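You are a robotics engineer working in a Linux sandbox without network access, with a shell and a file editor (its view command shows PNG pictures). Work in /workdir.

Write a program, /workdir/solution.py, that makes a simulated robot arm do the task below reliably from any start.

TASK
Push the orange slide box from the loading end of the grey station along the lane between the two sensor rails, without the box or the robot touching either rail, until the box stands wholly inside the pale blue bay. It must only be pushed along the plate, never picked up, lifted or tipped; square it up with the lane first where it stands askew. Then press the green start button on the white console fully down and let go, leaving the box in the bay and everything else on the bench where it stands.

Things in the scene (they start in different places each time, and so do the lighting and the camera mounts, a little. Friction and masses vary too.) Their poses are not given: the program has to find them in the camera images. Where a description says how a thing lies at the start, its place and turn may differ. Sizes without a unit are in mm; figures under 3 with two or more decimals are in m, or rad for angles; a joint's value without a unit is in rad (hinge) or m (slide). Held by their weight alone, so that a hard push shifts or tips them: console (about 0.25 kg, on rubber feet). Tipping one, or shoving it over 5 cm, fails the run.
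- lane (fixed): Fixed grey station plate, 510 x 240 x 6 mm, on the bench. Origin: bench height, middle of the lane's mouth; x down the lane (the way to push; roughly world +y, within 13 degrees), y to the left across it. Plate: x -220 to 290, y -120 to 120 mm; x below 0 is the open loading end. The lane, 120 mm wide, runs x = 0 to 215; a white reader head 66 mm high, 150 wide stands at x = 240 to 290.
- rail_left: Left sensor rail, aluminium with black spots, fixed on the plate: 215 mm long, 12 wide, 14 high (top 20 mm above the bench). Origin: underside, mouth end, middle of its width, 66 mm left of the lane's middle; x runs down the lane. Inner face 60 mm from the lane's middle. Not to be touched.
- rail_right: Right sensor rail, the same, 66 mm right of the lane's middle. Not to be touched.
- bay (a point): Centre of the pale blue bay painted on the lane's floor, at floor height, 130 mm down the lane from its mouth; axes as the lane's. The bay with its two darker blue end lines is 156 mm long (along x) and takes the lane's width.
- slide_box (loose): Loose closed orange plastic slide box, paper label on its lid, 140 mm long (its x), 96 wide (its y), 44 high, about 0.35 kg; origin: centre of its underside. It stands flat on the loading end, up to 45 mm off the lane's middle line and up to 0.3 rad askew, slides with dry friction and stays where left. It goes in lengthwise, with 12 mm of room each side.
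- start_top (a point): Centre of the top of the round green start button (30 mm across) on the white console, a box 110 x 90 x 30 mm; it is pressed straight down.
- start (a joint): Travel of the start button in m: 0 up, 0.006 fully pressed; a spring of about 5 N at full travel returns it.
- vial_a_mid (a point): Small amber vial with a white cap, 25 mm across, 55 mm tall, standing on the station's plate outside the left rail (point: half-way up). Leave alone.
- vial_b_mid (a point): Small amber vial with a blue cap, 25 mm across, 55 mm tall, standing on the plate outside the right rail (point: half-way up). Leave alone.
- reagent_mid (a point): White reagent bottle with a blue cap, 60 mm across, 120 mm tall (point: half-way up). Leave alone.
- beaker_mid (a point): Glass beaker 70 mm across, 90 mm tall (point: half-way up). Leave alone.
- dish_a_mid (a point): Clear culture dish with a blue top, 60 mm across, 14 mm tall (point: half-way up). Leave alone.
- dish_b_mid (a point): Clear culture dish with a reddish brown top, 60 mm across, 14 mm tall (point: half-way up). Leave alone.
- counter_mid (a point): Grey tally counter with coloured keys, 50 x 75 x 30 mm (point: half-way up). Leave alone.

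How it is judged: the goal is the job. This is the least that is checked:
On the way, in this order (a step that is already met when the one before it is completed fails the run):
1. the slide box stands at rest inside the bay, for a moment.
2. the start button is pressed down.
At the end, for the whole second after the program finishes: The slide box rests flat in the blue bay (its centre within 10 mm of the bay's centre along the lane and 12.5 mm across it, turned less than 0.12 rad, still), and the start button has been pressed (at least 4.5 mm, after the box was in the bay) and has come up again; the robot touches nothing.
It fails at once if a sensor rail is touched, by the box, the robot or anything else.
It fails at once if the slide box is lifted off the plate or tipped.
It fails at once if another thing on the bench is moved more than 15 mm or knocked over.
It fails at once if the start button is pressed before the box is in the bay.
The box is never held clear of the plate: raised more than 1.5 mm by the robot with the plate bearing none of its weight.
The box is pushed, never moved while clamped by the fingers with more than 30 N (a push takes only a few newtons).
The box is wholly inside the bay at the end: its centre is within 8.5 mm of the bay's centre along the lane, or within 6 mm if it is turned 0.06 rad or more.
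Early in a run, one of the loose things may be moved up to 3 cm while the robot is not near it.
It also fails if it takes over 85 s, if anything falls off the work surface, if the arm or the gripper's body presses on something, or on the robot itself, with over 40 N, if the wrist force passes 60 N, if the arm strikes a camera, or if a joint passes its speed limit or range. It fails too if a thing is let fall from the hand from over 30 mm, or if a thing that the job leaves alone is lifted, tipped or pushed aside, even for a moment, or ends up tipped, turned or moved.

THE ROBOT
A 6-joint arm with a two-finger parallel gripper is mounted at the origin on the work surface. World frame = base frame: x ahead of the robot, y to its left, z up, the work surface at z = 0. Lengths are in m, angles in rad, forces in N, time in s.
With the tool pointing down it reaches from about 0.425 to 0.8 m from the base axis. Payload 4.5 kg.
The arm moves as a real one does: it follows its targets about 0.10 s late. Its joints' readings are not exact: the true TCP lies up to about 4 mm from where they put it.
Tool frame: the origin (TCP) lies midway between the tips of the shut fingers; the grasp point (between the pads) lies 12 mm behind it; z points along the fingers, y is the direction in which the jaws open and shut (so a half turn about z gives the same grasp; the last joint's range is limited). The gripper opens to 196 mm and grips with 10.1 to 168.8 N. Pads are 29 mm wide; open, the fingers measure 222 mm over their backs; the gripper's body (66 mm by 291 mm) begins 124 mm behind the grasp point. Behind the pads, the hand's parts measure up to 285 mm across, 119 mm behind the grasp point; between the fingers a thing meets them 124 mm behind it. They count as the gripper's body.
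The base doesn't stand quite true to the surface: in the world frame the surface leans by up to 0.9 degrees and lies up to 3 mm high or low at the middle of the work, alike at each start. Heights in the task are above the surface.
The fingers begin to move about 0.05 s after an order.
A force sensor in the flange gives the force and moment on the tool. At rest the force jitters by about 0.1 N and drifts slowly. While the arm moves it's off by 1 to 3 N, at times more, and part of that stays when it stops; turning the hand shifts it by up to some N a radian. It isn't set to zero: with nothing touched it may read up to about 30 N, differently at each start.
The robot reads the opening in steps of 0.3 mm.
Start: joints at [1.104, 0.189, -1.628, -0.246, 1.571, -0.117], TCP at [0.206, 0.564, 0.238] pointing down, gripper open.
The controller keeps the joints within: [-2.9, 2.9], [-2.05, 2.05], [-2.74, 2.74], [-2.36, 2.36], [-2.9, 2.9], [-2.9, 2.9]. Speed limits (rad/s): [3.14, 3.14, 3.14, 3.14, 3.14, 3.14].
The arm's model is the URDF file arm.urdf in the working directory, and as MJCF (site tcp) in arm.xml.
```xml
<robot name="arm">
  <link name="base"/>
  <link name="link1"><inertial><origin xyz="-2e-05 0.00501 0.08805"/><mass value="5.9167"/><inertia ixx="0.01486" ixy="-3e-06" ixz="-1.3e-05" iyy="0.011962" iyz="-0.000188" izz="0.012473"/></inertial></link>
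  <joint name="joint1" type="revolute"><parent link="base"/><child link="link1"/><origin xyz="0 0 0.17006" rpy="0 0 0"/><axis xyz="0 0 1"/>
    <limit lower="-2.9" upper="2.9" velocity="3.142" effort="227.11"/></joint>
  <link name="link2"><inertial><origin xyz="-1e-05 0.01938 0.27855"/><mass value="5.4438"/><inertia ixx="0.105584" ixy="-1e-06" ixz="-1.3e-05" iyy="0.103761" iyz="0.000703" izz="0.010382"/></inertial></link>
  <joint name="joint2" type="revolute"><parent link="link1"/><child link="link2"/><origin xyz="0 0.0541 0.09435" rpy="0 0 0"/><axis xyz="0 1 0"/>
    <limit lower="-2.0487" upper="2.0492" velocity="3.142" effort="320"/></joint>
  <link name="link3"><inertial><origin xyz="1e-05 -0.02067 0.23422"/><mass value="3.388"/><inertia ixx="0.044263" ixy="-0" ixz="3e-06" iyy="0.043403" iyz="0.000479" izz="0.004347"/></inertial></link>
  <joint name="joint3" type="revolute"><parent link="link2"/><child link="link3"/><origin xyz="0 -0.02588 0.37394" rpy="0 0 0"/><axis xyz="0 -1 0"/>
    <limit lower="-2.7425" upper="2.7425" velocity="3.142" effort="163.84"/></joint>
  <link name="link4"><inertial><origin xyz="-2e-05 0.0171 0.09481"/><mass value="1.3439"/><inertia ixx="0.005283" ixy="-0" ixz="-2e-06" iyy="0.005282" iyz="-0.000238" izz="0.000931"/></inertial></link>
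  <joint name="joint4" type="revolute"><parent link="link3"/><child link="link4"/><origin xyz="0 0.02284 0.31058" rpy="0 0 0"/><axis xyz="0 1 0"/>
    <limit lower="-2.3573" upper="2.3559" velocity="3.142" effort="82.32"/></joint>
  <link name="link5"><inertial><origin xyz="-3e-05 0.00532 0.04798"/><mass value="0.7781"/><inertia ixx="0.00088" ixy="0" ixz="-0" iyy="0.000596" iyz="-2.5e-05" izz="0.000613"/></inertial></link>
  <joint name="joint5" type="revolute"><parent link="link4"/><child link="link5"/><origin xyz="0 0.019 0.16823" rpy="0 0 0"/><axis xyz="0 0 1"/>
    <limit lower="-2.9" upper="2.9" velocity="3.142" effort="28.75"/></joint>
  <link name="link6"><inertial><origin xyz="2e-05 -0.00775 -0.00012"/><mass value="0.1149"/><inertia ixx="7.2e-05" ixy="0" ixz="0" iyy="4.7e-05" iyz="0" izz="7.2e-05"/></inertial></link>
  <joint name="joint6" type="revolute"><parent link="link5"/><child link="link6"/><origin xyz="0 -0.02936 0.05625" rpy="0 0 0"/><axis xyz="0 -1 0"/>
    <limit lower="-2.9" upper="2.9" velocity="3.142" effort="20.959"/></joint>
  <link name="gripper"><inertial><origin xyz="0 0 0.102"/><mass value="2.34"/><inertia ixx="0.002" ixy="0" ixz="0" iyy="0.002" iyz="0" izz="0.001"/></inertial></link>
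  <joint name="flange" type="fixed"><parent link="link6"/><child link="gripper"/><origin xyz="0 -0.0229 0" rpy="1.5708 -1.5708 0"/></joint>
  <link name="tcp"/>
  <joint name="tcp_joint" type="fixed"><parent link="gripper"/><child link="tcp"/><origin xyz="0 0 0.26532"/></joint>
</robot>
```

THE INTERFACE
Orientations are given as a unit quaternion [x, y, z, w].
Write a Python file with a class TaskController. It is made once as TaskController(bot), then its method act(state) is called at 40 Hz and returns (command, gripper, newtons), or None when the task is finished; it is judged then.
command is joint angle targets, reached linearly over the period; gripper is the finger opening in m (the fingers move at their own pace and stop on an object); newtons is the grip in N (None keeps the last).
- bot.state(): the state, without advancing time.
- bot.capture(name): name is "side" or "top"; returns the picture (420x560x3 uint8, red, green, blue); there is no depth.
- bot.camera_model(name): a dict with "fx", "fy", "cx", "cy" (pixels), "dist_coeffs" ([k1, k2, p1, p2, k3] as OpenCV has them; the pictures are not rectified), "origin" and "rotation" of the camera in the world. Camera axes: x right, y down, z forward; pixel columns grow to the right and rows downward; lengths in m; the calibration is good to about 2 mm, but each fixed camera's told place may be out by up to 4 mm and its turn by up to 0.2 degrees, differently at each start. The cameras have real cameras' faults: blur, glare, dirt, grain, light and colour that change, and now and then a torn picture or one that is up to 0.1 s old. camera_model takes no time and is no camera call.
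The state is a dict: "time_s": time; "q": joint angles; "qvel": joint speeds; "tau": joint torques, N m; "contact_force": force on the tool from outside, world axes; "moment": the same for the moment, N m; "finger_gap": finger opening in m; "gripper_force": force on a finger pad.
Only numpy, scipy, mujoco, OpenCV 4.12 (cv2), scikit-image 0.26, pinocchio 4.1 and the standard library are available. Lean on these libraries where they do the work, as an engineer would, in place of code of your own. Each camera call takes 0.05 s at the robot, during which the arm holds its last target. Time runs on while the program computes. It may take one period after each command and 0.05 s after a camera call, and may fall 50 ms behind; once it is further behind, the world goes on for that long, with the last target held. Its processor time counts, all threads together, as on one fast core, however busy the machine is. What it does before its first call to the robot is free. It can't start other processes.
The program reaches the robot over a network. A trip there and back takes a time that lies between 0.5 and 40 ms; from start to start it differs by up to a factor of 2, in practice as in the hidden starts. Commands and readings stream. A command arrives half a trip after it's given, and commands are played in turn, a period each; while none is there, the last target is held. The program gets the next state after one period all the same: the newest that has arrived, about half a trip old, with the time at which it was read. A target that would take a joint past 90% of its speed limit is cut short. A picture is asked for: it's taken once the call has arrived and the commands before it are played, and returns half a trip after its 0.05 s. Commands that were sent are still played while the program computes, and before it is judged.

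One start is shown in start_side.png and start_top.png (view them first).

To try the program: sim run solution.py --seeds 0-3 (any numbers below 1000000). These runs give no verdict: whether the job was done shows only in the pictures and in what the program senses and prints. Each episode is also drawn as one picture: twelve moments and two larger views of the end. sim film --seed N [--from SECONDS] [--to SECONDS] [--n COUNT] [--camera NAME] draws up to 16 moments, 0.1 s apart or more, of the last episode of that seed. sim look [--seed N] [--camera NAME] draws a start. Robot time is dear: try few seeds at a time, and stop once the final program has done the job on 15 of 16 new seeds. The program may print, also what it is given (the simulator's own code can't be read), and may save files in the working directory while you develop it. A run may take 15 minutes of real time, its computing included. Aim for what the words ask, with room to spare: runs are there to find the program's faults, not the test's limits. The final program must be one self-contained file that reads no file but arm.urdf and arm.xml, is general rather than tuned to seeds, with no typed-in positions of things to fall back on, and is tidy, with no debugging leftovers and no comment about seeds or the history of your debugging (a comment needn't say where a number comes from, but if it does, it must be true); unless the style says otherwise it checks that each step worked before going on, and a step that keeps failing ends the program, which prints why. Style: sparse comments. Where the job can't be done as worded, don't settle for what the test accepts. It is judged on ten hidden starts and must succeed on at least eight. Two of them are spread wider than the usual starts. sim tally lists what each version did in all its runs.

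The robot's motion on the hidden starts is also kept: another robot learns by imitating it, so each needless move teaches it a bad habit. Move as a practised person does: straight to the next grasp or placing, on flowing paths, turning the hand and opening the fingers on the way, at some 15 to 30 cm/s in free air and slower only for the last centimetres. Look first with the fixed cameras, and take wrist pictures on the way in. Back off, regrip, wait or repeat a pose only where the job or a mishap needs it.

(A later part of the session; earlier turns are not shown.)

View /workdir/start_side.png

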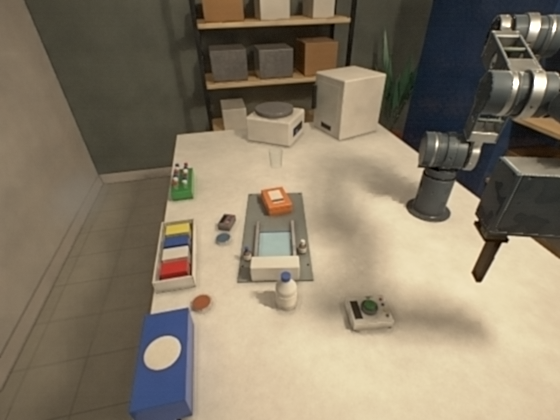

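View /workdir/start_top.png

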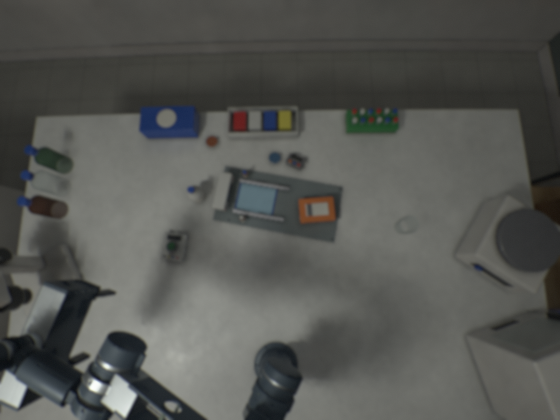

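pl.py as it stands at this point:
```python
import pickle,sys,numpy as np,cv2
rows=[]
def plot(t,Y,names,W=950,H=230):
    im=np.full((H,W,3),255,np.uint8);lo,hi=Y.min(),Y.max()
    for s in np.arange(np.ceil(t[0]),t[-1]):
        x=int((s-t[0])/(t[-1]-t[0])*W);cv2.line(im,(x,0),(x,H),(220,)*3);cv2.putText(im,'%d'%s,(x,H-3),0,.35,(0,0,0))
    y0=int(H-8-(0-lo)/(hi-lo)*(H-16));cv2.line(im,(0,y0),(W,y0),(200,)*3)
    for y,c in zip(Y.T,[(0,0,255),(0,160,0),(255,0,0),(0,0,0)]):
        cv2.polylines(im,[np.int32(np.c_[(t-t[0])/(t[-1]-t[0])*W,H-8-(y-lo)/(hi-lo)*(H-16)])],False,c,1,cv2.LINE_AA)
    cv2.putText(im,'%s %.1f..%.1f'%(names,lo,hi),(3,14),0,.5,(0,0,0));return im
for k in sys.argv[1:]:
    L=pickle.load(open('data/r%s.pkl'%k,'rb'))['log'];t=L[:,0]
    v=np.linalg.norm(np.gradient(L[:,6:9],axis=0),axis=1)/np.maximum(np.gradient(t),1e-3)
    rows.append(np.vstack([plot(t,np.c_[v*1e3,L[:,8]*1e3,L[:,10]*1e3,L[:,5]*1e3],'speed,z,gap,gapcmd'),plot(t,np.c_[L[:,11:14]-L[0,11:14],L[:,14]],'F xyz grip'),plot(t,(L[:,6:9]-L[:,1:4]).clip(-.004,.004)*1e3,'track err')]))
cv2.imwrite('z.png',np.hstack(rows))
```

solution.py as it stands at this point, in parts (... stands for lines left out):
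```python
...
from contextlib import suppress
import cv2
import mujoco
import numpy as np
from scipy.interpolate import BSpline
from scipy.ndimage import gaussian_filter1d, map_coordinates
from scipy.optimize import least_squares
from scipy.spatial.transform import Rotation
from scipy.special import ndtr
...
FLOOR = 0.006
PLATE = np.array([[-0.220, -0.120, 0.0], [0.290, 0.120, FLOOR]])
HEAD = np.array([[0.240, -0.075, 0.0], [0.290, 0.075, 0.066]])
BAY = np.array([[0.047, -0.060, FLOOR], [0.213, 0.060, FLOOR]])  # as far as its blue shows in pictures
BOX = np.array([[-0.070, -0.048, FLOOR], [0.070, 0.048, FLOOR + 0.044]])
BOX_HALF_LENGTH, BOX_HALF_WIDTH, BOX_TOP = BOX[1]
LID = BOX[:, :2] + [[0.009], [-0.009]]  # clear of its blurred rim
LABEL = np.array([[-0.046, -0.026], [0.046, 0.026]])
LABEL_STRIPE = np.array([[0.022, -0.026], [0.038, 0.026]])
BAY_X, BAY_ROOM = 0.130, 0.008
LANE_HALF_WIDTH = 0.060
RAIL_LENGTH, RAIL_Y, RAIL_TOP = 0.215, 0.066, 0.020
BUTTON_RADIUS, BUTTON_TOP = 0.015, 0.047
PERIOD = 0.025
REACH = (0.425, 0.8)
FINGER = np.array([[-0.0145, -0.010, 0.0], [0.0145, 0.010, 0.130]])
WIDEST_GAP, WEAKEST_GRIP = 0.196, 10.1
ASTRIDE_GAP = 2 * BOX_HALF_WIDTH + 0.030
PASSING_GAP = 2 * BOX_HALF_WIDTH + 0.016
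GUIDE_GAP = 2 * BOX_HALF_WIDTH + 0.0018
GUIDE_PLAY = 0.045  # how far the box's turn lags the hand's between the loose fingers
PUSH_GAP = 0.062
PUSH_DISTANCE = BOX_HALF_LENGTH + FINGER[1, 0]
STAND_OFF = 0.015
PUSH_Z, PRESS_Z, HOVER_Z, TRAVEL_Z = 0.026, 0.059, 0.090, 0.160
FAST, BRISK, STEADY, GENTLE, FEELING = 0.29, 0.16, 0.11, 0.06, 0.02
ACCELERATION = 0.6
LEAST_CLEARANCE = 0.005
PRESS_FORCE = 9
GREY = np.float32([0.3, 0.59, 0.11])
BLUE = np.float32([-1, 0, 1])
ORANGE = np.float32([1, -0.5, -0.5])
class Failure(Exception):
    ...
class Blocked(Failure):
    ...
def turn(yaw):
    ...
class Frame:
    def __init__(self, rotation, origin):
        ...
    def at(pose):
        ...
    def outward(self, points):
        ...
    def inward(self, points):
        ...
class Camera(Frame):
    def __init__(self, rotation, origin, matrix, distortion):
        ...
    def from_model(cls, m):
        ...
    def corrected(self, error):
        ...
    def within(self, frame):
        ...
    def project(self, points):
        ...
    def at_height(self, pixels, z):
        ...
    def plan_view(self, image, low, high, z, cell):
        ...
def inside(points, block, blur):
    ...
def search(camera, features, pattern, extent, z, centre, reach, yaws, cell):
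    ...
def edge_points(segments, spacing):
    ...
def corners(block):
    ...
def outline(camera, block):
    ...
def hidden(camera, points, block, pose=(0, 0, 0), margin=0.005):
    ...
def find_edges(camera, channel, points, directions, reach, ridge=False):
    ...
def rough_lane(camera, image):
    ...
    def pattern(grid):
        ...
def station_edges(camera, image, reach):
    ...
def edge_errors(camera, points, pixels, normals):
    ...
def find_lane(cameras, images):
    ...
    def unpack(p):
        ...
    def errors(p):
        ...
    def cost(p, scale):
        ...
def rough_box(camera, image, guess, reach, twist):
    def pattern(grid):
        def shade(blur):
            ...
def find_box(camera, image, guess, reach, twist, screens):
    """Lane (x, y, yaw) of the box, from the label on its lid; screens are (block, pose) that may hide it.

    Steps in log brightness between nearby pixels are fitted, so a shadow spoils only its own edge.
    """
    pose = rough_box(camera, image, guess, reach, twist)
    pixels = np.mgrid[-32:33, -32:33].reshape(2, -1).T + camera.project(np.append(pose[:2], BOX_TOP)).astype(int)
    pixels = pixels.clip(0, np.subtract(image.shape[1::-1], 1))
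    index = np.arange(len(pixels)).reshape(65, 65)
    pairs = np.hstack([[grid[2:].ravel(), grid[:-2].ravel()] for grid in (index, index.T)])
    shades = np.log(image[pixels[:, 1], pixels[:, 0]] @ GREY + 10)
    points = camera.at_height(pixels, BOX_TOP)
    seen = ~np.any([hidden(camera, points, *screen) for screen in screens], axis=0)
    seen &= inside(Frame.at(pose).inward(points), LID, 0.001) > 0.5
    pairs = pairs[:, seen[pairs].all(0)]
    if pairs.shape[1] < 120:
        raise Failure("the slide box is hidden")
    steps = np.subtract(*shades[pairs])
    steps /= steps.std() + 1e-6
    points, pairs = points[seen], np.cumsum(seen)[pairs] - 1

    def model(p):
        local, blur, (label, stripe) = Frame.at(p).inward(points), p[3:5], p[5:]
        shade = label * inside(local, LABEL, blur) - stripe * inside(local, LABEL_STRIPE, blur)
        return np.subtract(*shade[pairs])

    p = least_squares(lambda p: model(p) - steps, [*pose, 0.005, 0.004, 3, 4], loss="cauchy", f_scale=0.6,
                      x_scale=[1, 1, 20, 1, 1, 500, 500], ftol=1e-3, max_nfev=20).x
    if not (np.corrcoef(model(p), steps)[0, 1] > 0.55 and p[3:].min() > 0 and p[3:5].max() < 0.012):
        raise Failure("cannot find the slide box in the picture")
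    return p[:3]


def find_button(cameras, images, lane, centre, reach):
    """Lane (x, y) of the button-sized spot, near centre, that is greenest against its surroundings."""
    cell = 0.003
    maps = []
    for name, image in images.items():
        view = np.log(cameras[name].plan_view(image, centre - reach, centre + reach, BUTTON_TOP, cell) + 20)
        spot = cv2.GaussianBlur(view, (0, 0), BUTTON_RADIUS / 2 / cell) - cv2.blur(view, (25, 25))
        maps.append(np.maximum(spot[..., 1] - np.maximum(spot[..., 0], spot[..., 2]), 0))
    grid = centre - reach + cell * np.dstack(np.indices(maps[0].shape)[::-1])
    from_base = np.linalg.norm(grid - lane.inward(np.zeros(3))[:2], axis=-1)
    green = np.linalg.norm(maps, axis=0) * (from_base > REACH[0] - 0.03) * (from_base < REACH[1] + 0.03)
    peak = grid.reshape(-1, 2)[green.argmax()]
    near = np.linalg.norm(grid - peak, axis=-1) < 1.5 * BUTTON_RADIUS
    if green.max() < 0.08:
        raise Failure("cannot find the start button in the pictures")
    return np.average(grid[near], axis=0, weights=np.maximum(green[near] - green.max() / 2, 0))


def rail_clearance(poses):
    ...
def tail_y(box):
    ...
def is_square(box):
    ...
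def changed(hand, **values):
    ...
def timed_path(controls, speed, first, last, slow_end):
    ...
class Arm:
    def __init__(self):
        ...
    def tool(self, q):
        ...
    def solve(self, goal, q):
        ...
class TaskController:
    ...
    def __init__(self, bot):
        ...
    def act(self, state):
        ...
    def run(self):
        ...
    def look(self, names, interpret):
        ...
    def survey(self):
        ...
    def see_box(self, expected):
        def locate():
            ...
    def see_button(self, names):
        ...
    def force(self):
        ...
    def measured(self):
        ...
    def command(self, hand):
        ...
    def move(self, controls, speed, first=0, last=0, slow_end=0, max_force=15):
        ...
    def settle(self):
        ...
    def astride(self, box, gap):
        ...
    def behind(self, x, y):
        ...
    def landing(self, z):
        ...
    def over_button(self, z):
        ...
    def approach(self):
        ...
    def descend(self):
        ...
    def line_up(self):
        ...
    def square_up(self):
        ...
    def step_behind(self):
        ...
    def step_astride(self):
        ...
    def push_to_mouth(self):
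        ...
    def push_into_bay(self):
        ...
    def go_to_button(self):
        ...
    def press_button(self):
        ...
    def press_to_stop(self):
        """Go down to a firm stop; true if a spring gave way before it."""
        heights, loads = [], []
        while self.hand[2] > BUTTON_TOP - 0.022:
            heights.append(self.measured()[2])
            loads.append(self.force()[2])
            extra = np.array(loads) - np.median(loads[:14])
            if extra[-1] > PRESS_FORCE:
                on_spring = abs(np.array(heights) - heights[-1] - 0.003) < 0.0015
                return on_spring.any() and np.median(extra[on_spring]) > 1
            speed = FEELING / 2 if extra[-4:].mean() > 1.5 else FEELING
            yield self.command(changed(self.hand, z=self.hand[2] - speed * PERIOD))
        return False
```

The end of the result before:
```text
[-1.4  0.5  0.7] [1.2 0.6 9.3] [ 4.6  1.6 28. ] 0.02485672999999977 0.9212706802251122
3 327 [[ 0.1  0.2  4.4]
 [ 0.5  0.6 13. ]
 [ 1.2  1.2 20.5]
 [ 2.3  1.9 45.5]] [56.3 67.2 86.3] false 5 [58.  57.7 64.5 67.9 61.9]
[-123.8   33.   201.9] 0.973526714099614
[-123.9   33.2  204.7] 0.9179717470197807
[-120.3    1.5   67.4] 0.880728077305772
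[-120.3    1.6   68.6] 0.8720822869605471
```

```bash
cd /workdir; python3 - <<'E'
s=open('solution.py').read()
s=s.replace('''    shades = np.log(image[pixels[:, 1], pixels[:, 0]] @ GREY + 10)
''','''    colours = image[pixels[:, 1], pixels[:, 0]]
    shades, orange = np.log(colours @ GREY + 10), (colours @ ORANGE) / (colours @ GREY + 10)
''').replace('''    if pairs.shape[1] < 120:
        raise Failure("the slide box is hidden")''','''    if pairs.shape[1] < 120 or orange[seen].mean() < np.median(orange) + 0.04:
        raise Failure("cannot see the slide box")''').replace("> 0.55 and","> 0.5 and").replace("cannot find the slide box in the picture","cannot make out the slide box's label")
open('solution.py','w').write(s)
E
python3 t4.py | head -5; cat solution.py wrap.py > dev.py; sim run dev.py --seeds 2-3; sim run dev.py --seeds 7
```

```text
[-1.4  0.5  0.7] [1.2 0.6 9.3] [ 4.6  1.6 28. ] 0.028290211000000065 0.9212706802251122
0 330 [[ 0.1  0.2  4.4]
 [ 0.5  0.6 13.2]
 [ 1.2  1.2 20.4]
 [ 2.3  1.9 45.5]] [56.3 67.2 86.3] false 0 []
seed 2: ran (17.12 s, 0.14 s of it while the program computed)
  peaks (forces smoothed over 0.04 s; joint_speed as a share of its limit): {'wrist_N': 14.49, 'joint_speed': 0.21}
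  printed:
    0.00 survey [634.8, -60.5, 1.1] [-114.9, 20.7, -263.8] [467.5, 241.5]
    3.73 see [-115.9, 20.6, -270.9] [-114.9, 20.7, -263.8]
    5.90 see [-117.9, 0.5, -15.5] [-115.9, 0.0, 45.0]
    8.44 see [-75.1, 0.1, -0.4] [-164.5, -0.5, 0.0]
    10.81 see [129.3, 0.8, 3.5] [40.6, -0.5, 0.0]
    10.81 see [468.0, 241.6] [40.6, -0.5, 0.0]
    press True z 43.4 F by mm above stop [4.9, 4.1, 3.4, 3.1, 2.8, 2.1, 0.3, 0.3]
    Done: button pressed; box off the bay's centre by -0.7 mm along, 0.8 mm across, 0.003 rad
    max pad force on box 0.9
    15.62 0.05304 END top [130.0, 0.7, 11.8]
seed 3: ran (17.03 s, 0.15 s of it while the program computed)
  peaks (forces smoothed over 0.04 s; joint_speed as a share of its limit): {'wrist_N': 12.79, 'joint_speed': 0.24}
  printed:
    0.00 survey [571.7, -53.3, 2.9] [-126.8, -7.0, -199.5] [525.3, 68.2]
    3.72 see [-127.0, -5.8, -207.7] [-126.8, -7.0, -199.5]
    5.65 see [-124.9, 0.6, -21.7] [-127.0, 0.0, 45.0]
    8.26 see [-76.7, -0.8, 2.3] [-164.5, -0.6, 0.0]
    10.64 see [131.2, 0.7, 5.7] [42.2, 0.2, 0.0]
    10.64 see [525.5, 68.2] [42.2, 0.2, 0.0]
    press True z 40.4 F by mm above stop [4.9, 4.0, 3.3, 2.9, 2.5, 1.5, 0.3, 0.4]
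    Done: button pressed; box off the bay's centre by 1.2 mm along, 0.7 mm across, 0.006 rad
    max pad force on box 0.9
    15.55 0.05644 END top [129.0, 0.0, 5.8]
seed 2 drawn, picture: /workdir/pics/film_32_2.png
seed 3 drawn, picture: /workdir/pics/film_32_3.png
2 run
seed 7: ran (16.4 s, 0.14 s of it while the program computed)
  peaks (forces smoothed over 0.04 s; joint_speed as a share of its limit): {'wrist_N': 13.22, 'joint_speed': 0.26}
  printed:
    0.00 survey [554.1, 52.7, -0.1] [-122.0, 33.0, 201.0] [415.4, 118.2]
    3.28 see [-123.8, 33.3, 204.1] [-122.0, 33.0, 201.0]
    5.42 see [-120.3, 1.4, 27.9] [-123.8, 0.0, -45.0]
    7.97 see [-78.8, 0.1, 16.9] [-164.5, -1.4, 0.0]
    10.38 see [130.3, 1.7, 9.9] [44.3, -1.6, 0.0]
    10.38 see [415.5, 118.1] [44.3, -1.6, 0.0]
    press True z 42.8 F by mm above stop [4.8, 4.0, 3.3, 2.9, 2.2, 1.1, 0.4, 0.6]
    Done: button pressed; box off the bay's centre by 0.3 mm along, 1.7 mm across, 0.010 rad
    max pad force on box 0.7
    14.90 0.04501 END top [130.8, 1.7, 24.1]
seed 7 drawn, picture: /workdir/pics/film_33_7.png
1 run
```

```bash
cd /workdir; python3 pl.py 0.05304 0.04501; sim run dev.py --seeds 8-13 | grep -v -e drawn
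```

View /workdir/z.png

```text
seed 8: ran (15.71 s, 0.15 s of it while the program computed)
  peaks (forces smoothed over 0.04 s; joint_speed as a share of its limit): {'wrist_N': 15.92, 'joint_speed': 0.24}
  printed:
    0.00 survey [594.3, 95.8, 1.1] [-107.6, -8.5, -82.4] [364.1, 144.7]
    3.32 see [-108.5, -8.2, -79.0] [-107.6, -8.5, -82.4]
    4.96 see [-107.2, 2.9, 4.6] [-108.5, 0.0, 45.0]
    7.30 see [-77.7, -0.4, -1.4] [-164.5, -2.9, 0.0]
    9.72 see [129.4, 0.6, -20.3] [43.2, -2.5, 0.0]
    9.72 see [363.8, 144.9] [43.2, -2.5, 0.0]
    press True z 40.8 F by mm above stop [4.8, 4.4, 3.7, 3.2, 1.8, 1.3, 0.1, 0.2]
    Done: button pressed; box off the bay's centre by -0.6 mm along, 0.6 mm across, -0.020 rad
    max pad force on box 0.7
    14.21 0.02998 END top [130.6, 0.3, 15.1]
seed 9: ran (17.45 s, 0.17 s of it while the program computed)
  peaks (forces smoothed over 0.04 s; joint_speed as a share of its limit): {'wrist_N': 13.13, 'joint_speed': 0.27}
  printed:
    0.00 survey [630.3, -187.6, -0.6] [-111.3, 37.5, 256.8] [551.6, -20.6]
    4.18 see [-113.3, 37.9, 260.1] [-111.3, 37.5, 256.8]
    6.47 see [-108.5, -2.4, 22.6] [-113.3, 0.0, -45.0]
    8.82 see [-73.3, -0.2, 2.6] [-164.5, 2.4, 0.0]
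    11.18 see [129.7, 1.7, 11.0] [38.8, 2.6, 0.0]
    11.18 see [552.0, -20.2] [38.8, 2.6, 0.0]
    press True z 45.1 F by mm above stop [4.8, 4.3, 3.2, 3.1, 2.9, 1.8, 1.0, 0.9]
    Done: button pressed; box off the bay's centre by -0.3 mm along, 1.7 mm across, 0.011 rad
    max pad force on box 0.9
    15.95 0.05148 END top [132.3, 0.6, 15.8]
seed 10: ran (17.72 s, 0.15 s of it while the program computed)
  peaks (forces smoothed over 0.04 s; joint_speed as a share of its limit): {'wrist_N': 12.29, 'joint_speed': 0.25}
  printed:
    0.00 survey [524.7, -179.4, 1.3] [-117.1, -32.8, 200.5] [593.9, 124.3]
    4.08 see [-118.7, -31.8, 215.1] [-117.1, -32.8, 200.5]
    6.22 see [-122.8, 2.0, 32.3] [-118.7, 0.0, -45.0]
    8.85 see [-74.1, 0.7, -1.7] [-164.5, -2.0, 0.0]
    11.21 see [130.4, 1.3, 1.6] [39.6, -2.8, 0.0]
    11.21 see [594.2, 124.0] [39.6, -2.8, 0.0]
    press True z 43.1 F by mm above stop [5.2, 4.4, 3.8, 3.3, 2.9, 2.1, 0.7, 0.7]
    Done: button pressed; box off the bay's centre by 0.4 mm along, 1.3 mm across, 0.002 rad
    max pad force on box 0.8
    16.23 0.05104 END top [130.4, 0.1, 8.6]
seed 11: ran (16.12 s, 0.14 s of it while the program computed)
  peaks (forces smoothed over 0.04 s; joint_speed as a share of its limit): {'wrist_N': 18.95, 'joint_speed': 0.3}
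  printed:
    0.00 survey [527.8, 27.1, -3.0] [-126.1, 38.9, -221.3] [220.3, 224.1]
    3.28 see [-124.4, 39.5, -208.5] [-126.1, 38.9, -221.3]
    5.48 see [-126.6, 1.7, -21.3] [-124.4, 0.0, 45.0]
    8.17 see [-76.7, 0.2, -6.4] [-164.5, -1.7, 0.0]
    10.55 see [131.8, 1.2, 9.6] [42.2, -1.9, 0.0]
    10.55 see [220.8, 224.0] [42.2, -1.9, 0.0]
    press True z 43.9 F by mm above stop [4.5, 3.8, 3.3, 2.9, 2.2, 1.5, 0.4, 0.4]
    Done: button pressed; box off the bay's centre by 1.8 mm along, 1.2 mm across, 0.010 rad
    max pad force on box 1.8
    14.66 0.04380 END top [129.0, 0.2, 11.4]
seed 12: ran (17.14 s, 0.15 s of it while the program computed)
  peaks (forces smoothed over 0.04 s; joint_speed as a share of its limit): {'wrist_N': 12.45, 'joint_speed': 0.29}
  printed:
    0.00 survey [498.6, -97.8, 4.3] [-120.6, -24.7, -228.0] [498.0, 37.4]
    3.77 see [-121.1, -24.6, -222.9] [-120.6, -24.7, -228.0]
    5.85 see [-118.1, 0.1, -13.0] [-121.1, 0.0, 45.0]
    8.36 see [-70.5, 0.6, 22.8] [-164.5, -0.1, 0.0]
    10.69 see [128.9, 1.7, 10.4] [36.0, -0.7, 0.0]
    10.69 see [498.0, 37.5] [36.0, -0.7, 0.0]
    press True z 37.9 F by mm above stop [4.6, 3.9, 2.8, 2.3, 2.0, 1.2, -0.4, 0.1]
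    Done: button pressed; box off the bay's centre by -1.1 mm along, 1.7 mm across, 0.010 rad
    max pad force on box 0.6
    15.68 0.03187 END top [129.5, 0.5, 8.6]
seed 13: ran (17.04 s, 0.13 s of it while the program computed)
  peaks (forces smoothed over 0.04 s; joint_speed as a share of its limit): {'wrist_N': 14.17, 'joint_speed': 0.26}
  printed:
    0.00 survey [550.6, 24.4, 3.4] [-127.4, 40.1, -297.8] [373.6, 171.8]
    3.38 see [-128.5, 40.1, -305.7] [-127.4, 40.1, -297.8]
    5.79 see [-130.2, 1.2, -11.4] [-128.5, 0.0, 45.0]
    8.53 see [-74.4, 0.4, 9.4] [-164.5, -1.2, 0.0]
    10.90 see [130.1, 0.9, 10.0] [39.9, -1.6, 0.0]
    10.90 see [373.8, 171.8] [39.9, -1.6, 0.0]
    press True z 39.1 F by mm above stop [4.9, 4.5, 3.1, 2.6, 1.7, 1.0, -0.0, 0.1]
    Done: button pressed; box off the bay's centre by 0.1 mm along, 0.9 mm across, 0.010 rad
    max pad force on box 1.0
    15.54 0.03531 END top [129.0, 1.2, 4.0]
6 run
```

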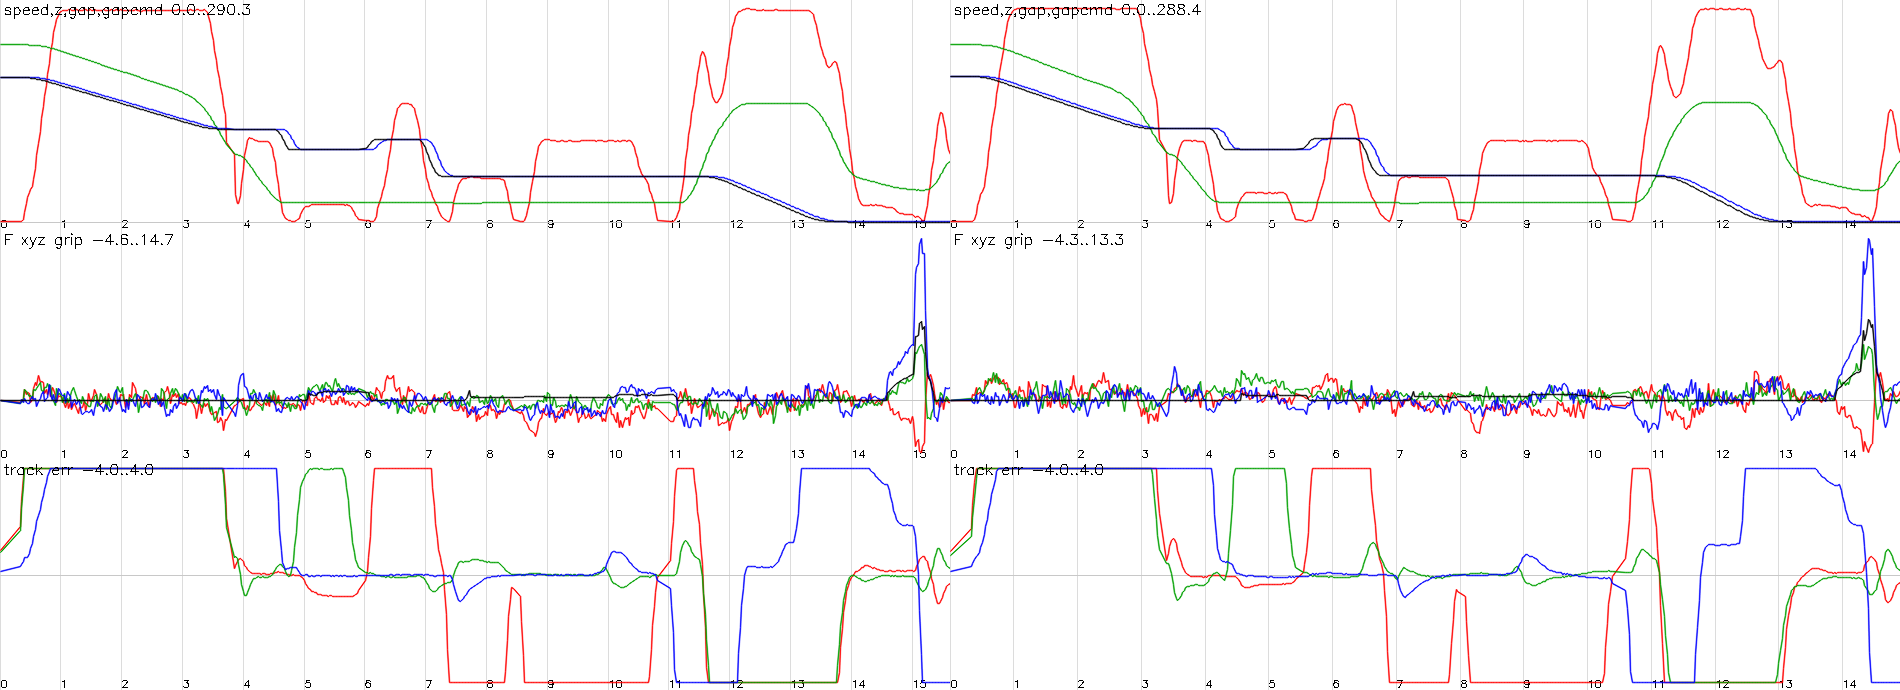

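```bash
cd /workdir; sed -i 's/^PUSH_DISTANCE = .*/PUSH_DISTANCE = BOX_HALF_LENGTH + 0.019  # from the hand to the centre of the box it pushes/; s/(from_base > REACH\[0\] - 0.03) \* (from_base < REACH\[1\] + 0.03)/(from_base > REACH[0] - 0.06) * (from_base < REACH[1] + 0.06)/' solution.py
python3 - <<'E'
from solution import *
import pickle,glob
np.set_printoptions(precision=2,suppress=True)
A=Arm()
for z in(.026,.16):
  for rs in(np.arange(.6,.3,-.01),np.arange(.6,.95,.01)):
    q=np.array([0,.5,-1.6,-.5,1.57,-1.5])
    for r in rs:
        try:q=A.solve(Frame(turn(1.57)*[1,-1,-1],[r,0,z]),q)
        except Failure:print(z,'limit',r,q);break
        if abs(r-.42)<1e-6:print(z,r,q)
for f in sorted(glob.glob('data/r*.pkl')):
    d=pickle.load(open(f,'rb'))
    if d['log'][-1,0]<12:continue
    P=[{n:np.float32(v) for n,v in d['pics'][i][1].items()} for i in(0,-1)]
    lane,C=find_lane({n:Camera.from_model(m) for n,m in d['cam'].items()},P[0]);b=find_button(C,P[0],lane,np.array([.29,0]),.55)
    try:print(f,'button shift mm',1e3*np.subtract(*[find_button(C,{'side':p['side']},lane,b,.09) for p in P]))
    except Failure:print(f,'glare')
E
cat solution.py wrap.py > dev.py; cat >> dev.py <<'E'
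W=TaskController
class TaskController(W):
    n=0
    def approach(s):
        s.box=s.box+[.02,.022,.1]; yield from W.approach(s)
    def push_to_mouth(s):
        yield from W.push_to_mouth(s); s.n+=1
        if s.n==1: s.box=s.box+[0,.008,0.01]
        else: s.box=s.box+[.007,0,0]
    def see_button(s,names):
        W.see_button(s,names)
        if len(names)==1: s.button=s.button+[0,.032]
E
sim run dev.py --seeds 14
```

```text
0.026 0.4199999999999998 [-0.17  0.2  -2.56 -1.18  1.57 -1.74]
0.026 limit 0.34999999999999976 [-0.2   0.07 -2.74 -1.24  1.57 -1.77]
0.026 limit 0.9100000000000003 [-0.08  1.32 -0.29 -0.04  1.57 -1.65]
0.16 0.4199999999999998 [-0.17 -0.22 -2.3  -0.51  1.57 -1.74]
0.16 limit 0.8800000000000002 [-0.08  1.12 -0.3   0.16  1.57 -1.65]
data/r0.02533.pkl button shift mm [ 1.29 -0.93]
data/r0.02998.pkl button shift mm [ 0.13 -0.46]
data/r0.03187.pkl button shift mm [ 0.35 -0.26]
data/r0.03531.pkl button shift mm [1.09 0.54]
data/r0.04125.pkl button shift mm [-1.07  2.16]
data/r0.04380.pkl glare
data/r0.04501.pkl button shift mm [ 0.42 -0.57]
data/r0.04513.pkl button shift mm [ 0.55 -0.56]
data/r0.05104.pkl button shift mm [ 0.85 -0.97]
data/r0.05148.pkl button shift mm [ 0.33 -1.17]
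data/r0.05304.pkl button shift mm [ 1.22 -0.54]
data/r0.05644.pkl button shift mm [-0.23 -0.26]
seed 14: ran (25.69 s, 0.14 s of it while the program computed)
  peaks (forces smoothed over 0.04 s; joint_speed as a share of its limit): {'wrist_N': 13.77, 'joint_speed': 0.29}
  printed:
    0.00 survey [486.9, -159.1, 0.8] [-113.5, 3.2, 133.5] [570.0, -160.8]
    3.88 see [-115.8, 4.7, 130.2] [-93.5, 25.2, 233.5]
    3.88 see [-115.8, 4.3, 137.9] [-93.5, 25.2, 233.5]
    5.97 see [-113.6, -1.4, 21.6] [-115.8, 0.0, -45.0]
    8.43 see [-84.1, -1.1, 15.0] [-169.0, 1.4, 0.0]
    10.77 see [-84.3, -0.0, -31.5] [-84.1, 1.4, -25.0]
    12.96 see [-73.8, -1.6, 24.8] [-158.3, 1.5, 0.0]
    15.27 see [124.4, 1.2, 18.1] [38.5, 3.1, 0.0]
    15.70 see [130.2, 1.2, 13.2] [44.1, 3.1, 0.0]
    15.70 see [569.8, -160.8] [44.1, 3.1, 0.0]
    press False z 26.3 F by mm above stop [2.6, 2.3, 1.9, 2.8, 2.6, 1.8, 1.1, 0.8]
    21.60 see [570.0, -160.7] [571.3, -127.3, 0.0]
    press True z 41.0 F by mm above stop [4.7, 4.2, 3.5, 2.9, 2.5, 1.9, 0.5, 0.5]
    Done: button pressed; box off the bay's centre by 0.2 mm along, 1.2 mm across, 0.013 rad
    max pad force on box 1.4
    24.20 0.03192 END top [132.1, 0.6, 7.1]
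seed 14 drawn, picture: /workdir/pics/film_40_14.png
1 run
```

```bash
cd /workdir; python3 - <<'E'
s=open('solution.py').read()
s=s.replace("return on_spring.any() and np.median","return heights[-1] > BUTTON_TOP - 0.014 and on_spring.any() and np.median")
s=s.replace("true if a spring gave way before it.","true if it is at the button's height and a spring gave way before it.")
open('solution.py','w').write(s)
E
sim run solution.py --seeds 100-107 | grep -v printed; sed -n 1,52p solution.py; grep -n "DBG\|dbg\|^ *\.\.\.$" solution.py; grep -n "BUTTON_TOP - 0.014" solution.py; awk 'length>120' solution.py; wc -l solution.py
```

```text
seed 100: ran (16.42 s, 0.15 s of it while the program computed)
  peaks (forces smoothed over 0.04 s; joint_speed as a share of its limit): {'wrist_N': 13.4, 'joint_speed': 0.28}
    Done: button pressed; box off the bay's centre by -0.4 mm along, 1.7 mm across, 0.004 rad
seed 101: ran (17.31 s, 0.17 s of it while the program computed)
  peaks (forces smoothed over 0.04 s; joint_speed as a share of its limit): {'wrist_N': 14.19, 'joint_speed': 0.3}
    Done: button pressed; box off the bay's centre by -0.6 mm along, 1.2 mm across, 0.005 rad
seed 102: ran (14.92 s, 0.14 s of it while the program computed)
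  peaks (forces smoothed over 0.04 s; joint_speed as a share of its limit): {'wrist_N': 16.14, 'joint_speed': 0.31}
    Done: button pressed; box off the bay's centre by 1.3 mm along, 1.3 mm across, 0.017 rad
seed 103: ran (16.27 s, 0.14 s of it while the program computed)
  peaks (forces smoothed over 0.04 s; joint_speed as a share of its limit): {'wrist_N': 12.62, 'joint_speed': 0.27}
    Done: button pressed; box off the bay's centre by -0.9 mm along, 1.4 mm across, 0.005 rad
seed 104: ran (17.78 s, 0.12 s of it while the program computed)
  peaks (forces smoothed over 0.04 s; joint_speed as a share of its limit): {'wrist_N': 16.67, 'joint_speed': 0.26}
    Done: button pressed; box off the bay's centre by 2.6 mm along, -0.1 mm across, 0.016 rad
seed 105: ran (16.57 s, 0.14 s of it while the program computed)
  peaks (forces smoothed over 0.04 s; joint_speed as a share of its limit): {'wrist_N': 16.65, 'joint_speed': 0.25}
    Done: button pressed; box off the bay's centre by 0.8 mm along, 0.6 mm across, 0.009 rad
seed 106: ran (16.62 s, 0.15 s of it while the program computed)
  peaks (forces smoothed over 0.04 s; joint_speed as a share of its limit): {'wrist_N': 16.02, 'joint_speed': 0.22}
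    Done: button pressed; box off the bay's centre by -0.5 mm along, 1.0 mm across, 0.008 rad
seed 107: ran (17.58 s, 0.16 s of it while the program computed)
  peaks (forces smoothed over 0.04 s; joint_speed as a share of its limit): {'wrist_N': 15.95, 'joint_speed': 0.27}
    Done: button pressed; box off the bay's centre by 0.4 mm along, 1.3 mm across, 0.016 rad
seed 100 drawn, picture: /workdir/pics/film_48_100.png
seed 101 drawn, picture: /workdir/pics/film_48_101.png
seed 102 drawn, picture: /workdir/pics/film_48_102.png
seed 103 drawn, picture: /workdir/pics/film_48_103.png
seed 104 drawn, picture: /workdir/pics/film_48_104.png
seed 105 drawn, picture: /workdir/pics/film_48_105.png
seed 106 drawn, picture: /workdir/pics/film_48_106.png
seed 107 drawn, picture: /workdir/pics/film_48_107.png
8 run
"""Push the slide box down the lane into the bay, then press the start button."""
from contextlib import suppress

import cv2
import mujoco
import numpy as np
from scipy.interpolate import BSpline
from scipy.ndimage import gaussian_filter1d, map_coordinates
from scipy.optimize import least_squares
from scipy.spatial.transform import Rotation
from scipy.special import ndtr

cv2.setNumThreads(1)

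# Sizes, in the lane's frame. A block is (lowest corner, highest corner).
FLOOR = 0.006
PLATE = np.array([[-0.220, -0.120, 0.0], [0.290, 0.120, FLOOR]])
HEAD = np.array([[0.240, -0.075, 0.0], [0.290, 0.075, 0.066]])
BAY = np.array([[0.047, -0.060, FLOOR], [0.213, 0.060, FLOOR]])  # as far as its blue shows in pictures
BOX = np.array([[-0.070, -0.048, FLOOR], [0.070, 0.048, FLOOR + 0.044]])
BOX_HALF_LENGTH, BOX_HALF_WIDTH, BOX_TOP = BOX[1]
LID = BOX[:, :2] + [[0.009], [-0.009]]  # clear of its blurred rim
LABEL = np.array([[-0.046, -0.026], [0.046, 0.026]])
LABEL_STRIPE = np.array([[0.022, -0.026], [0.038, 0.026]])
BAY_X, BAY_ROOM = 0.130, 0.008
LANE_HALF_WIDTH = 0.060
RAIL_LENGTH, RAIL_Y, RAIL_TOP = 0.215, 0.066, 0.020
BUTTON_RADIUS, BUTTON_TOP = 0.015, 0.047

PERIOD = 0.025
REACH = (0.425, 0.8)
FINGER = np.array([[-0.0145, -0.010, 0.0], [0.0145, 0.010, 0.130]])
WIDEST_GAP, WEAKEST_GRIP = 0.196, 10.1
ASTRIDE_GAP = 2 * BOX_HALF_WIDTH + 0.030
PASSING_GAP = 2 * BOX_HALF_WIDTH + 0.016
GUIDE_GAP = 2 * BOX_HALF_WIDTH + 0.0018
GUIDE_PLAY = 0.045  # how far the box's turn lags the hand's between the loose fingers
PUSH_GAP = 0.062
PUSH_DISTANCE = BOX_HALF_LENGTH + 0.019  # from the hand to the centre of the box it pushes
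STAND_OFF = 0.015
PUSH_Z, PRESS_Z, HOVER_Z, TRAVEL_Z = 0.026, 0.059, 0.090, 0.160
FAST, BRISK, STEADY, GENTLE, FEELING = 0.29, 0.16, 0.11, 0.06, 0.02
ACCELERATION = 0.6
LEAST_CLEARANCE = 0.005
PRESS_FORCE = 9

GREY = np.float32([0.3, 0.59, 0.11])
BLUE = np.float32([-1, 0, 1])
ORANGE = np.float32([1, -0.5, -0.5])


class Failure(Exception):
609:                return heights[-1] > BUTTON_TOP - 0.014 and on_spring.any() and np.median(extra[on_spring]) > 1
612 solution.py
```

```bash
cd /workdir; sim run solution.py --seeds 108-115 | grep -v -e printed -e drawn; python3 - <<'E'
import cv2,glob,numpy as np
T=[]
for s in range(100,116):
    I=cv2.imread(glob.glob('/workdir/pics/film_*_%d.png'%s)[0])
    a=cv2.resize(I[0:225,0:300],None,fx=2,fy=2,interpolation=cv2.INTER_CUBIC)[140:400,200:440];b=I[675:,600:][140:400,200:440]
    T.append(cv2.putText(np.hstack([a,b]),str(s),(3,15),0,.5,(0,0,255)))
cv2.imwrite('/workdir/z.png',np.vstack([np.hstack(T[i:i+4]) for i in range(0,16,4)]))
E
sim film --seed 104 --from 3.5 --to 12.5 --n 12 --camera side; sim tally | tail -20
```

View /workdir/z.png

```text
seed 108: ran (17.88 s, 0.16 s of it while the program computed)
  peaks (forces smoothed over 0.04 s; joint_speed as a share of its limit): {'wrist_N': 16.74, 'joint_speed': 0.25}
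    Done: button pressed; box off the bay's centre by 0.1 mm along, 1.3 mm across, 0.008 rad
seed 109: ran (16.02 s, 0.15 s of it while the program computed)
  peaks (forces smoothed over 0.04 s; joint_speed as a share of its limit): {'wrist_N': 16.82, 'joint_speed': 0.27}
    Done: button pressed; box off the bay's centre by -0.1 mm along, 0.6 mm across, -0.004 rad
seed 110: ran (16.34 s, 0.14 s of it while the program computed)
  peaks (forces smoothed over 0.04 s; joint_speed as a share of its limit): {'wrist_N': 12.53, 'joint_speed': 0.28}
    Done: button pressed; box off the bay's centre by -0.3 mm along, 0.7 mm across, 0.006 rad
seed 111: ran (17.66 s, 0.14 s of it while the program computed)
  peaks (forces smoothed over 0.04 s; joint_speed as a share of its limit): {'wrist_N': 16.03, 'joint_speed': 0.27}
    Done: button pressed; box off the bay's centre by 0.7 mm along, 1.0 mm across, 0.013 rad
seed 112: ran (16.12 s, 0.17 s of it while the program computed)
  peaks (forces smoothed over 0.04 s; joint_speed as a share of its limit): {'wrist_N': 13.91, 'joint_speed': 0.28}
    Done: button pressed; box off the bay's centre by -0.2 mm along, 0.8 mm across, 0.007 rad
seed 113: ran (17.18 s, 0.15 s of it while the program computed)
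  peaks (forces smoothed over 0.04 s; joint_speed as a share of its limit): {'wrist_N': 17.41, 'joint_speed': 0.26}
    Done: button pressed; box off the bay's centre by -0.1 mm along, 1.3 mm across, 0.010 rad
seed 114: ran (16.85 s, 0.16 s of it while the program computed)
  peaks (forces smoothed over 0.04 s; joint_speed as a share of its limit): {'wrist_N': 12.85, 'joint_speed': 0.25}
    Done: button pressed; box off the bay's centre by 0.5 mm along, 1.4 mm across, 0.005 rad
seed 115: ran (17.4 s, 0.12 s of it while the program computed)
  peaks (forces smoothed over 0.04 s; joint_speed as a share of its limit): {'wrist_N': 13.84, 'joint_speed': 0.24}
    Done: button pressed; box off the bay's centre by 0.7 mm along, 0.5 mm across, 0.006 rad
8 run
picture: /workdir/pics/part_0_104.png
version 1, grab.py: 8 runs, on seeds 0-7; peak wrist force 0 N, highest fall 0 mm, largest shift of a thing to be left alone 0 mm
version 2, grab2.py: 2 runs, on seeds 8-9; peak wrist force 0 N, highest fall 0 mm, largest shift of a thing to be left alone 0 mm
version 3, grab2.py: 12 runs, on seeds 10-21; peak wrist force 0 N, highest fall 0 mm, largest shift of a thing to be left alone 0 mm
version 4, dev.py: 2 runs, on seeds 0-1; peak wrist force 12 N, highest fall 0 mm, largest shift of a thing to be left alone 0 mm
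version 5, dev.py: 6 runs, on seeds 2-7; peak wrist force 17 N, highest fall 0 mm, largest shift of a thing to be left alone 0 mm
version 6, dev.py: 9 runs, on seeds 2-3,7-13; peak wrist force 19 N, highest fall 0 mm, largest shift of a thing to be left alone 0 mm
version 7, dev.py: 1 runs, on seeds 14; peak wrist force 14 N, highest fall 0 mm, largest shift of a thing to be left alone 0 mm
version 8, solution.py as it stands: 16 runs, on seeds 100-115; peak wrist force 17 N, highest fall 0 mm, largest shift of a thing to be left alone 0 mm
```

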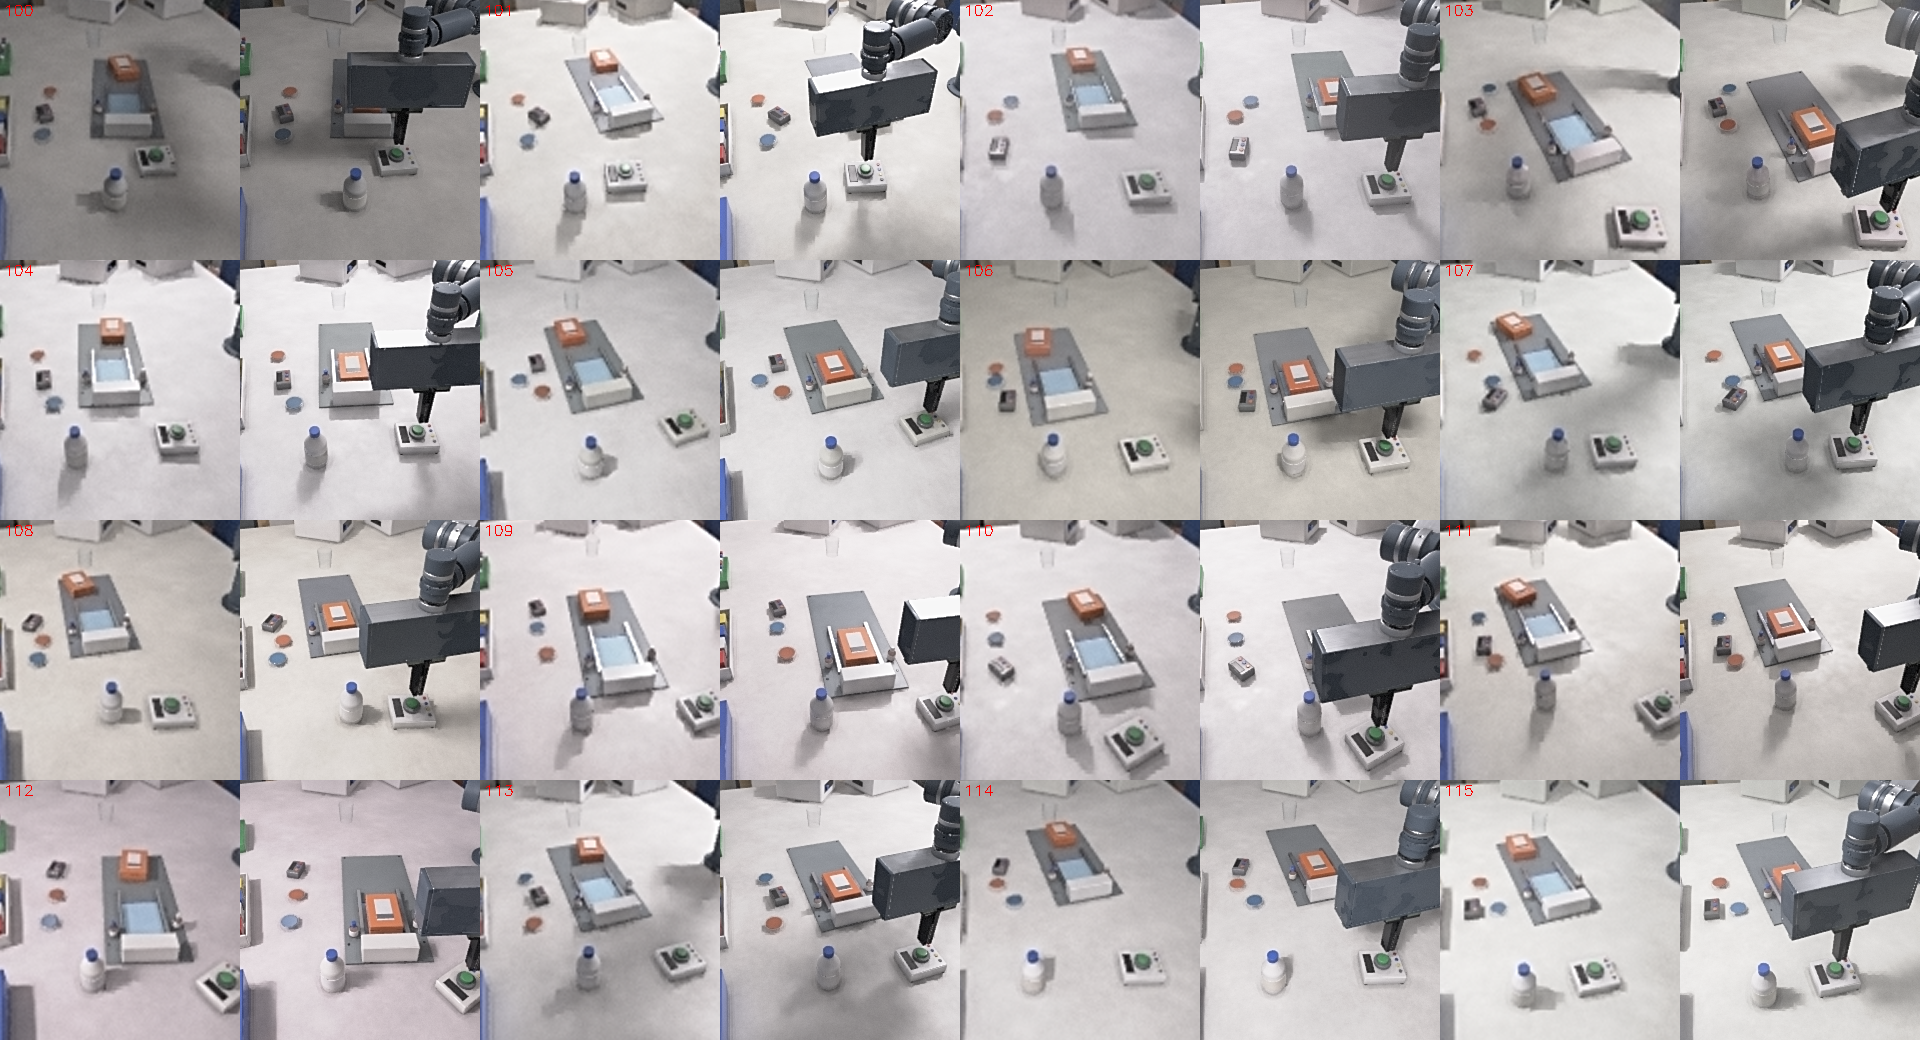

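View /workdir/pics/part_0_104.png

```bash
cd /workdir; rm -rf data __pycache__ grab.py grab2.py v.py v2.py v3.py t1.py t2.py t3.py t4.py vis.py ctl.py ctl2.py wrap.py dev.py pl.py s.png t.png z.png; ls
```

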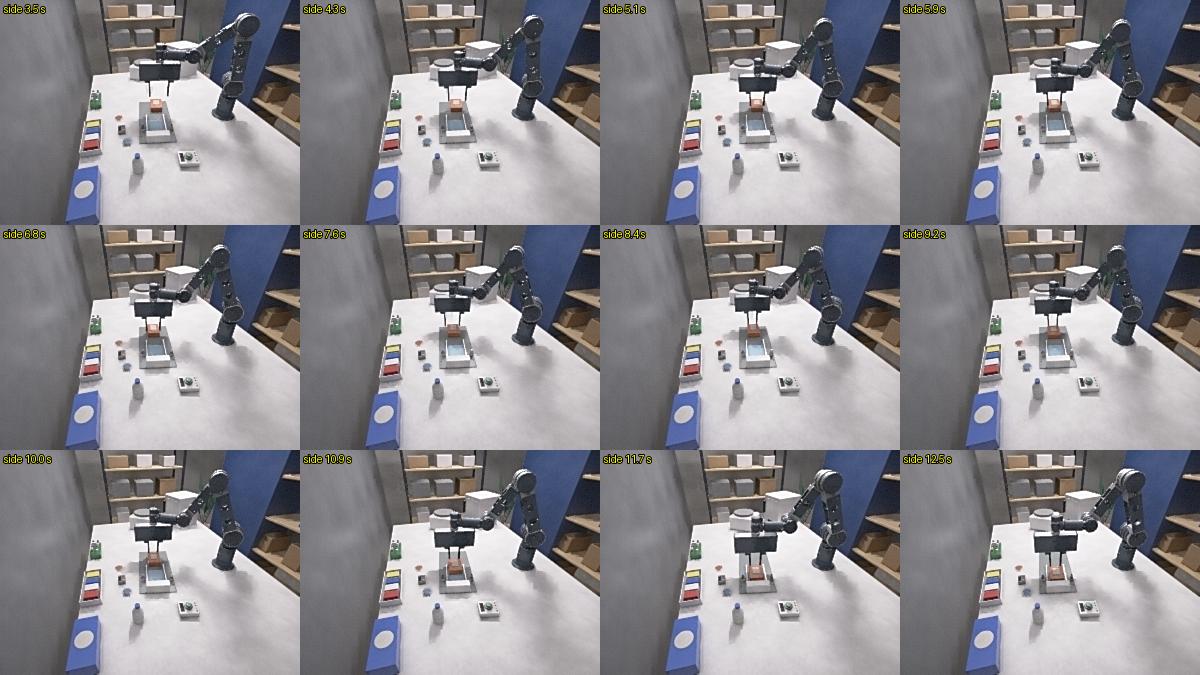

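```text
arm.urdf
arm.xml
pics
solution.py
start_side.png
start_top.png
```

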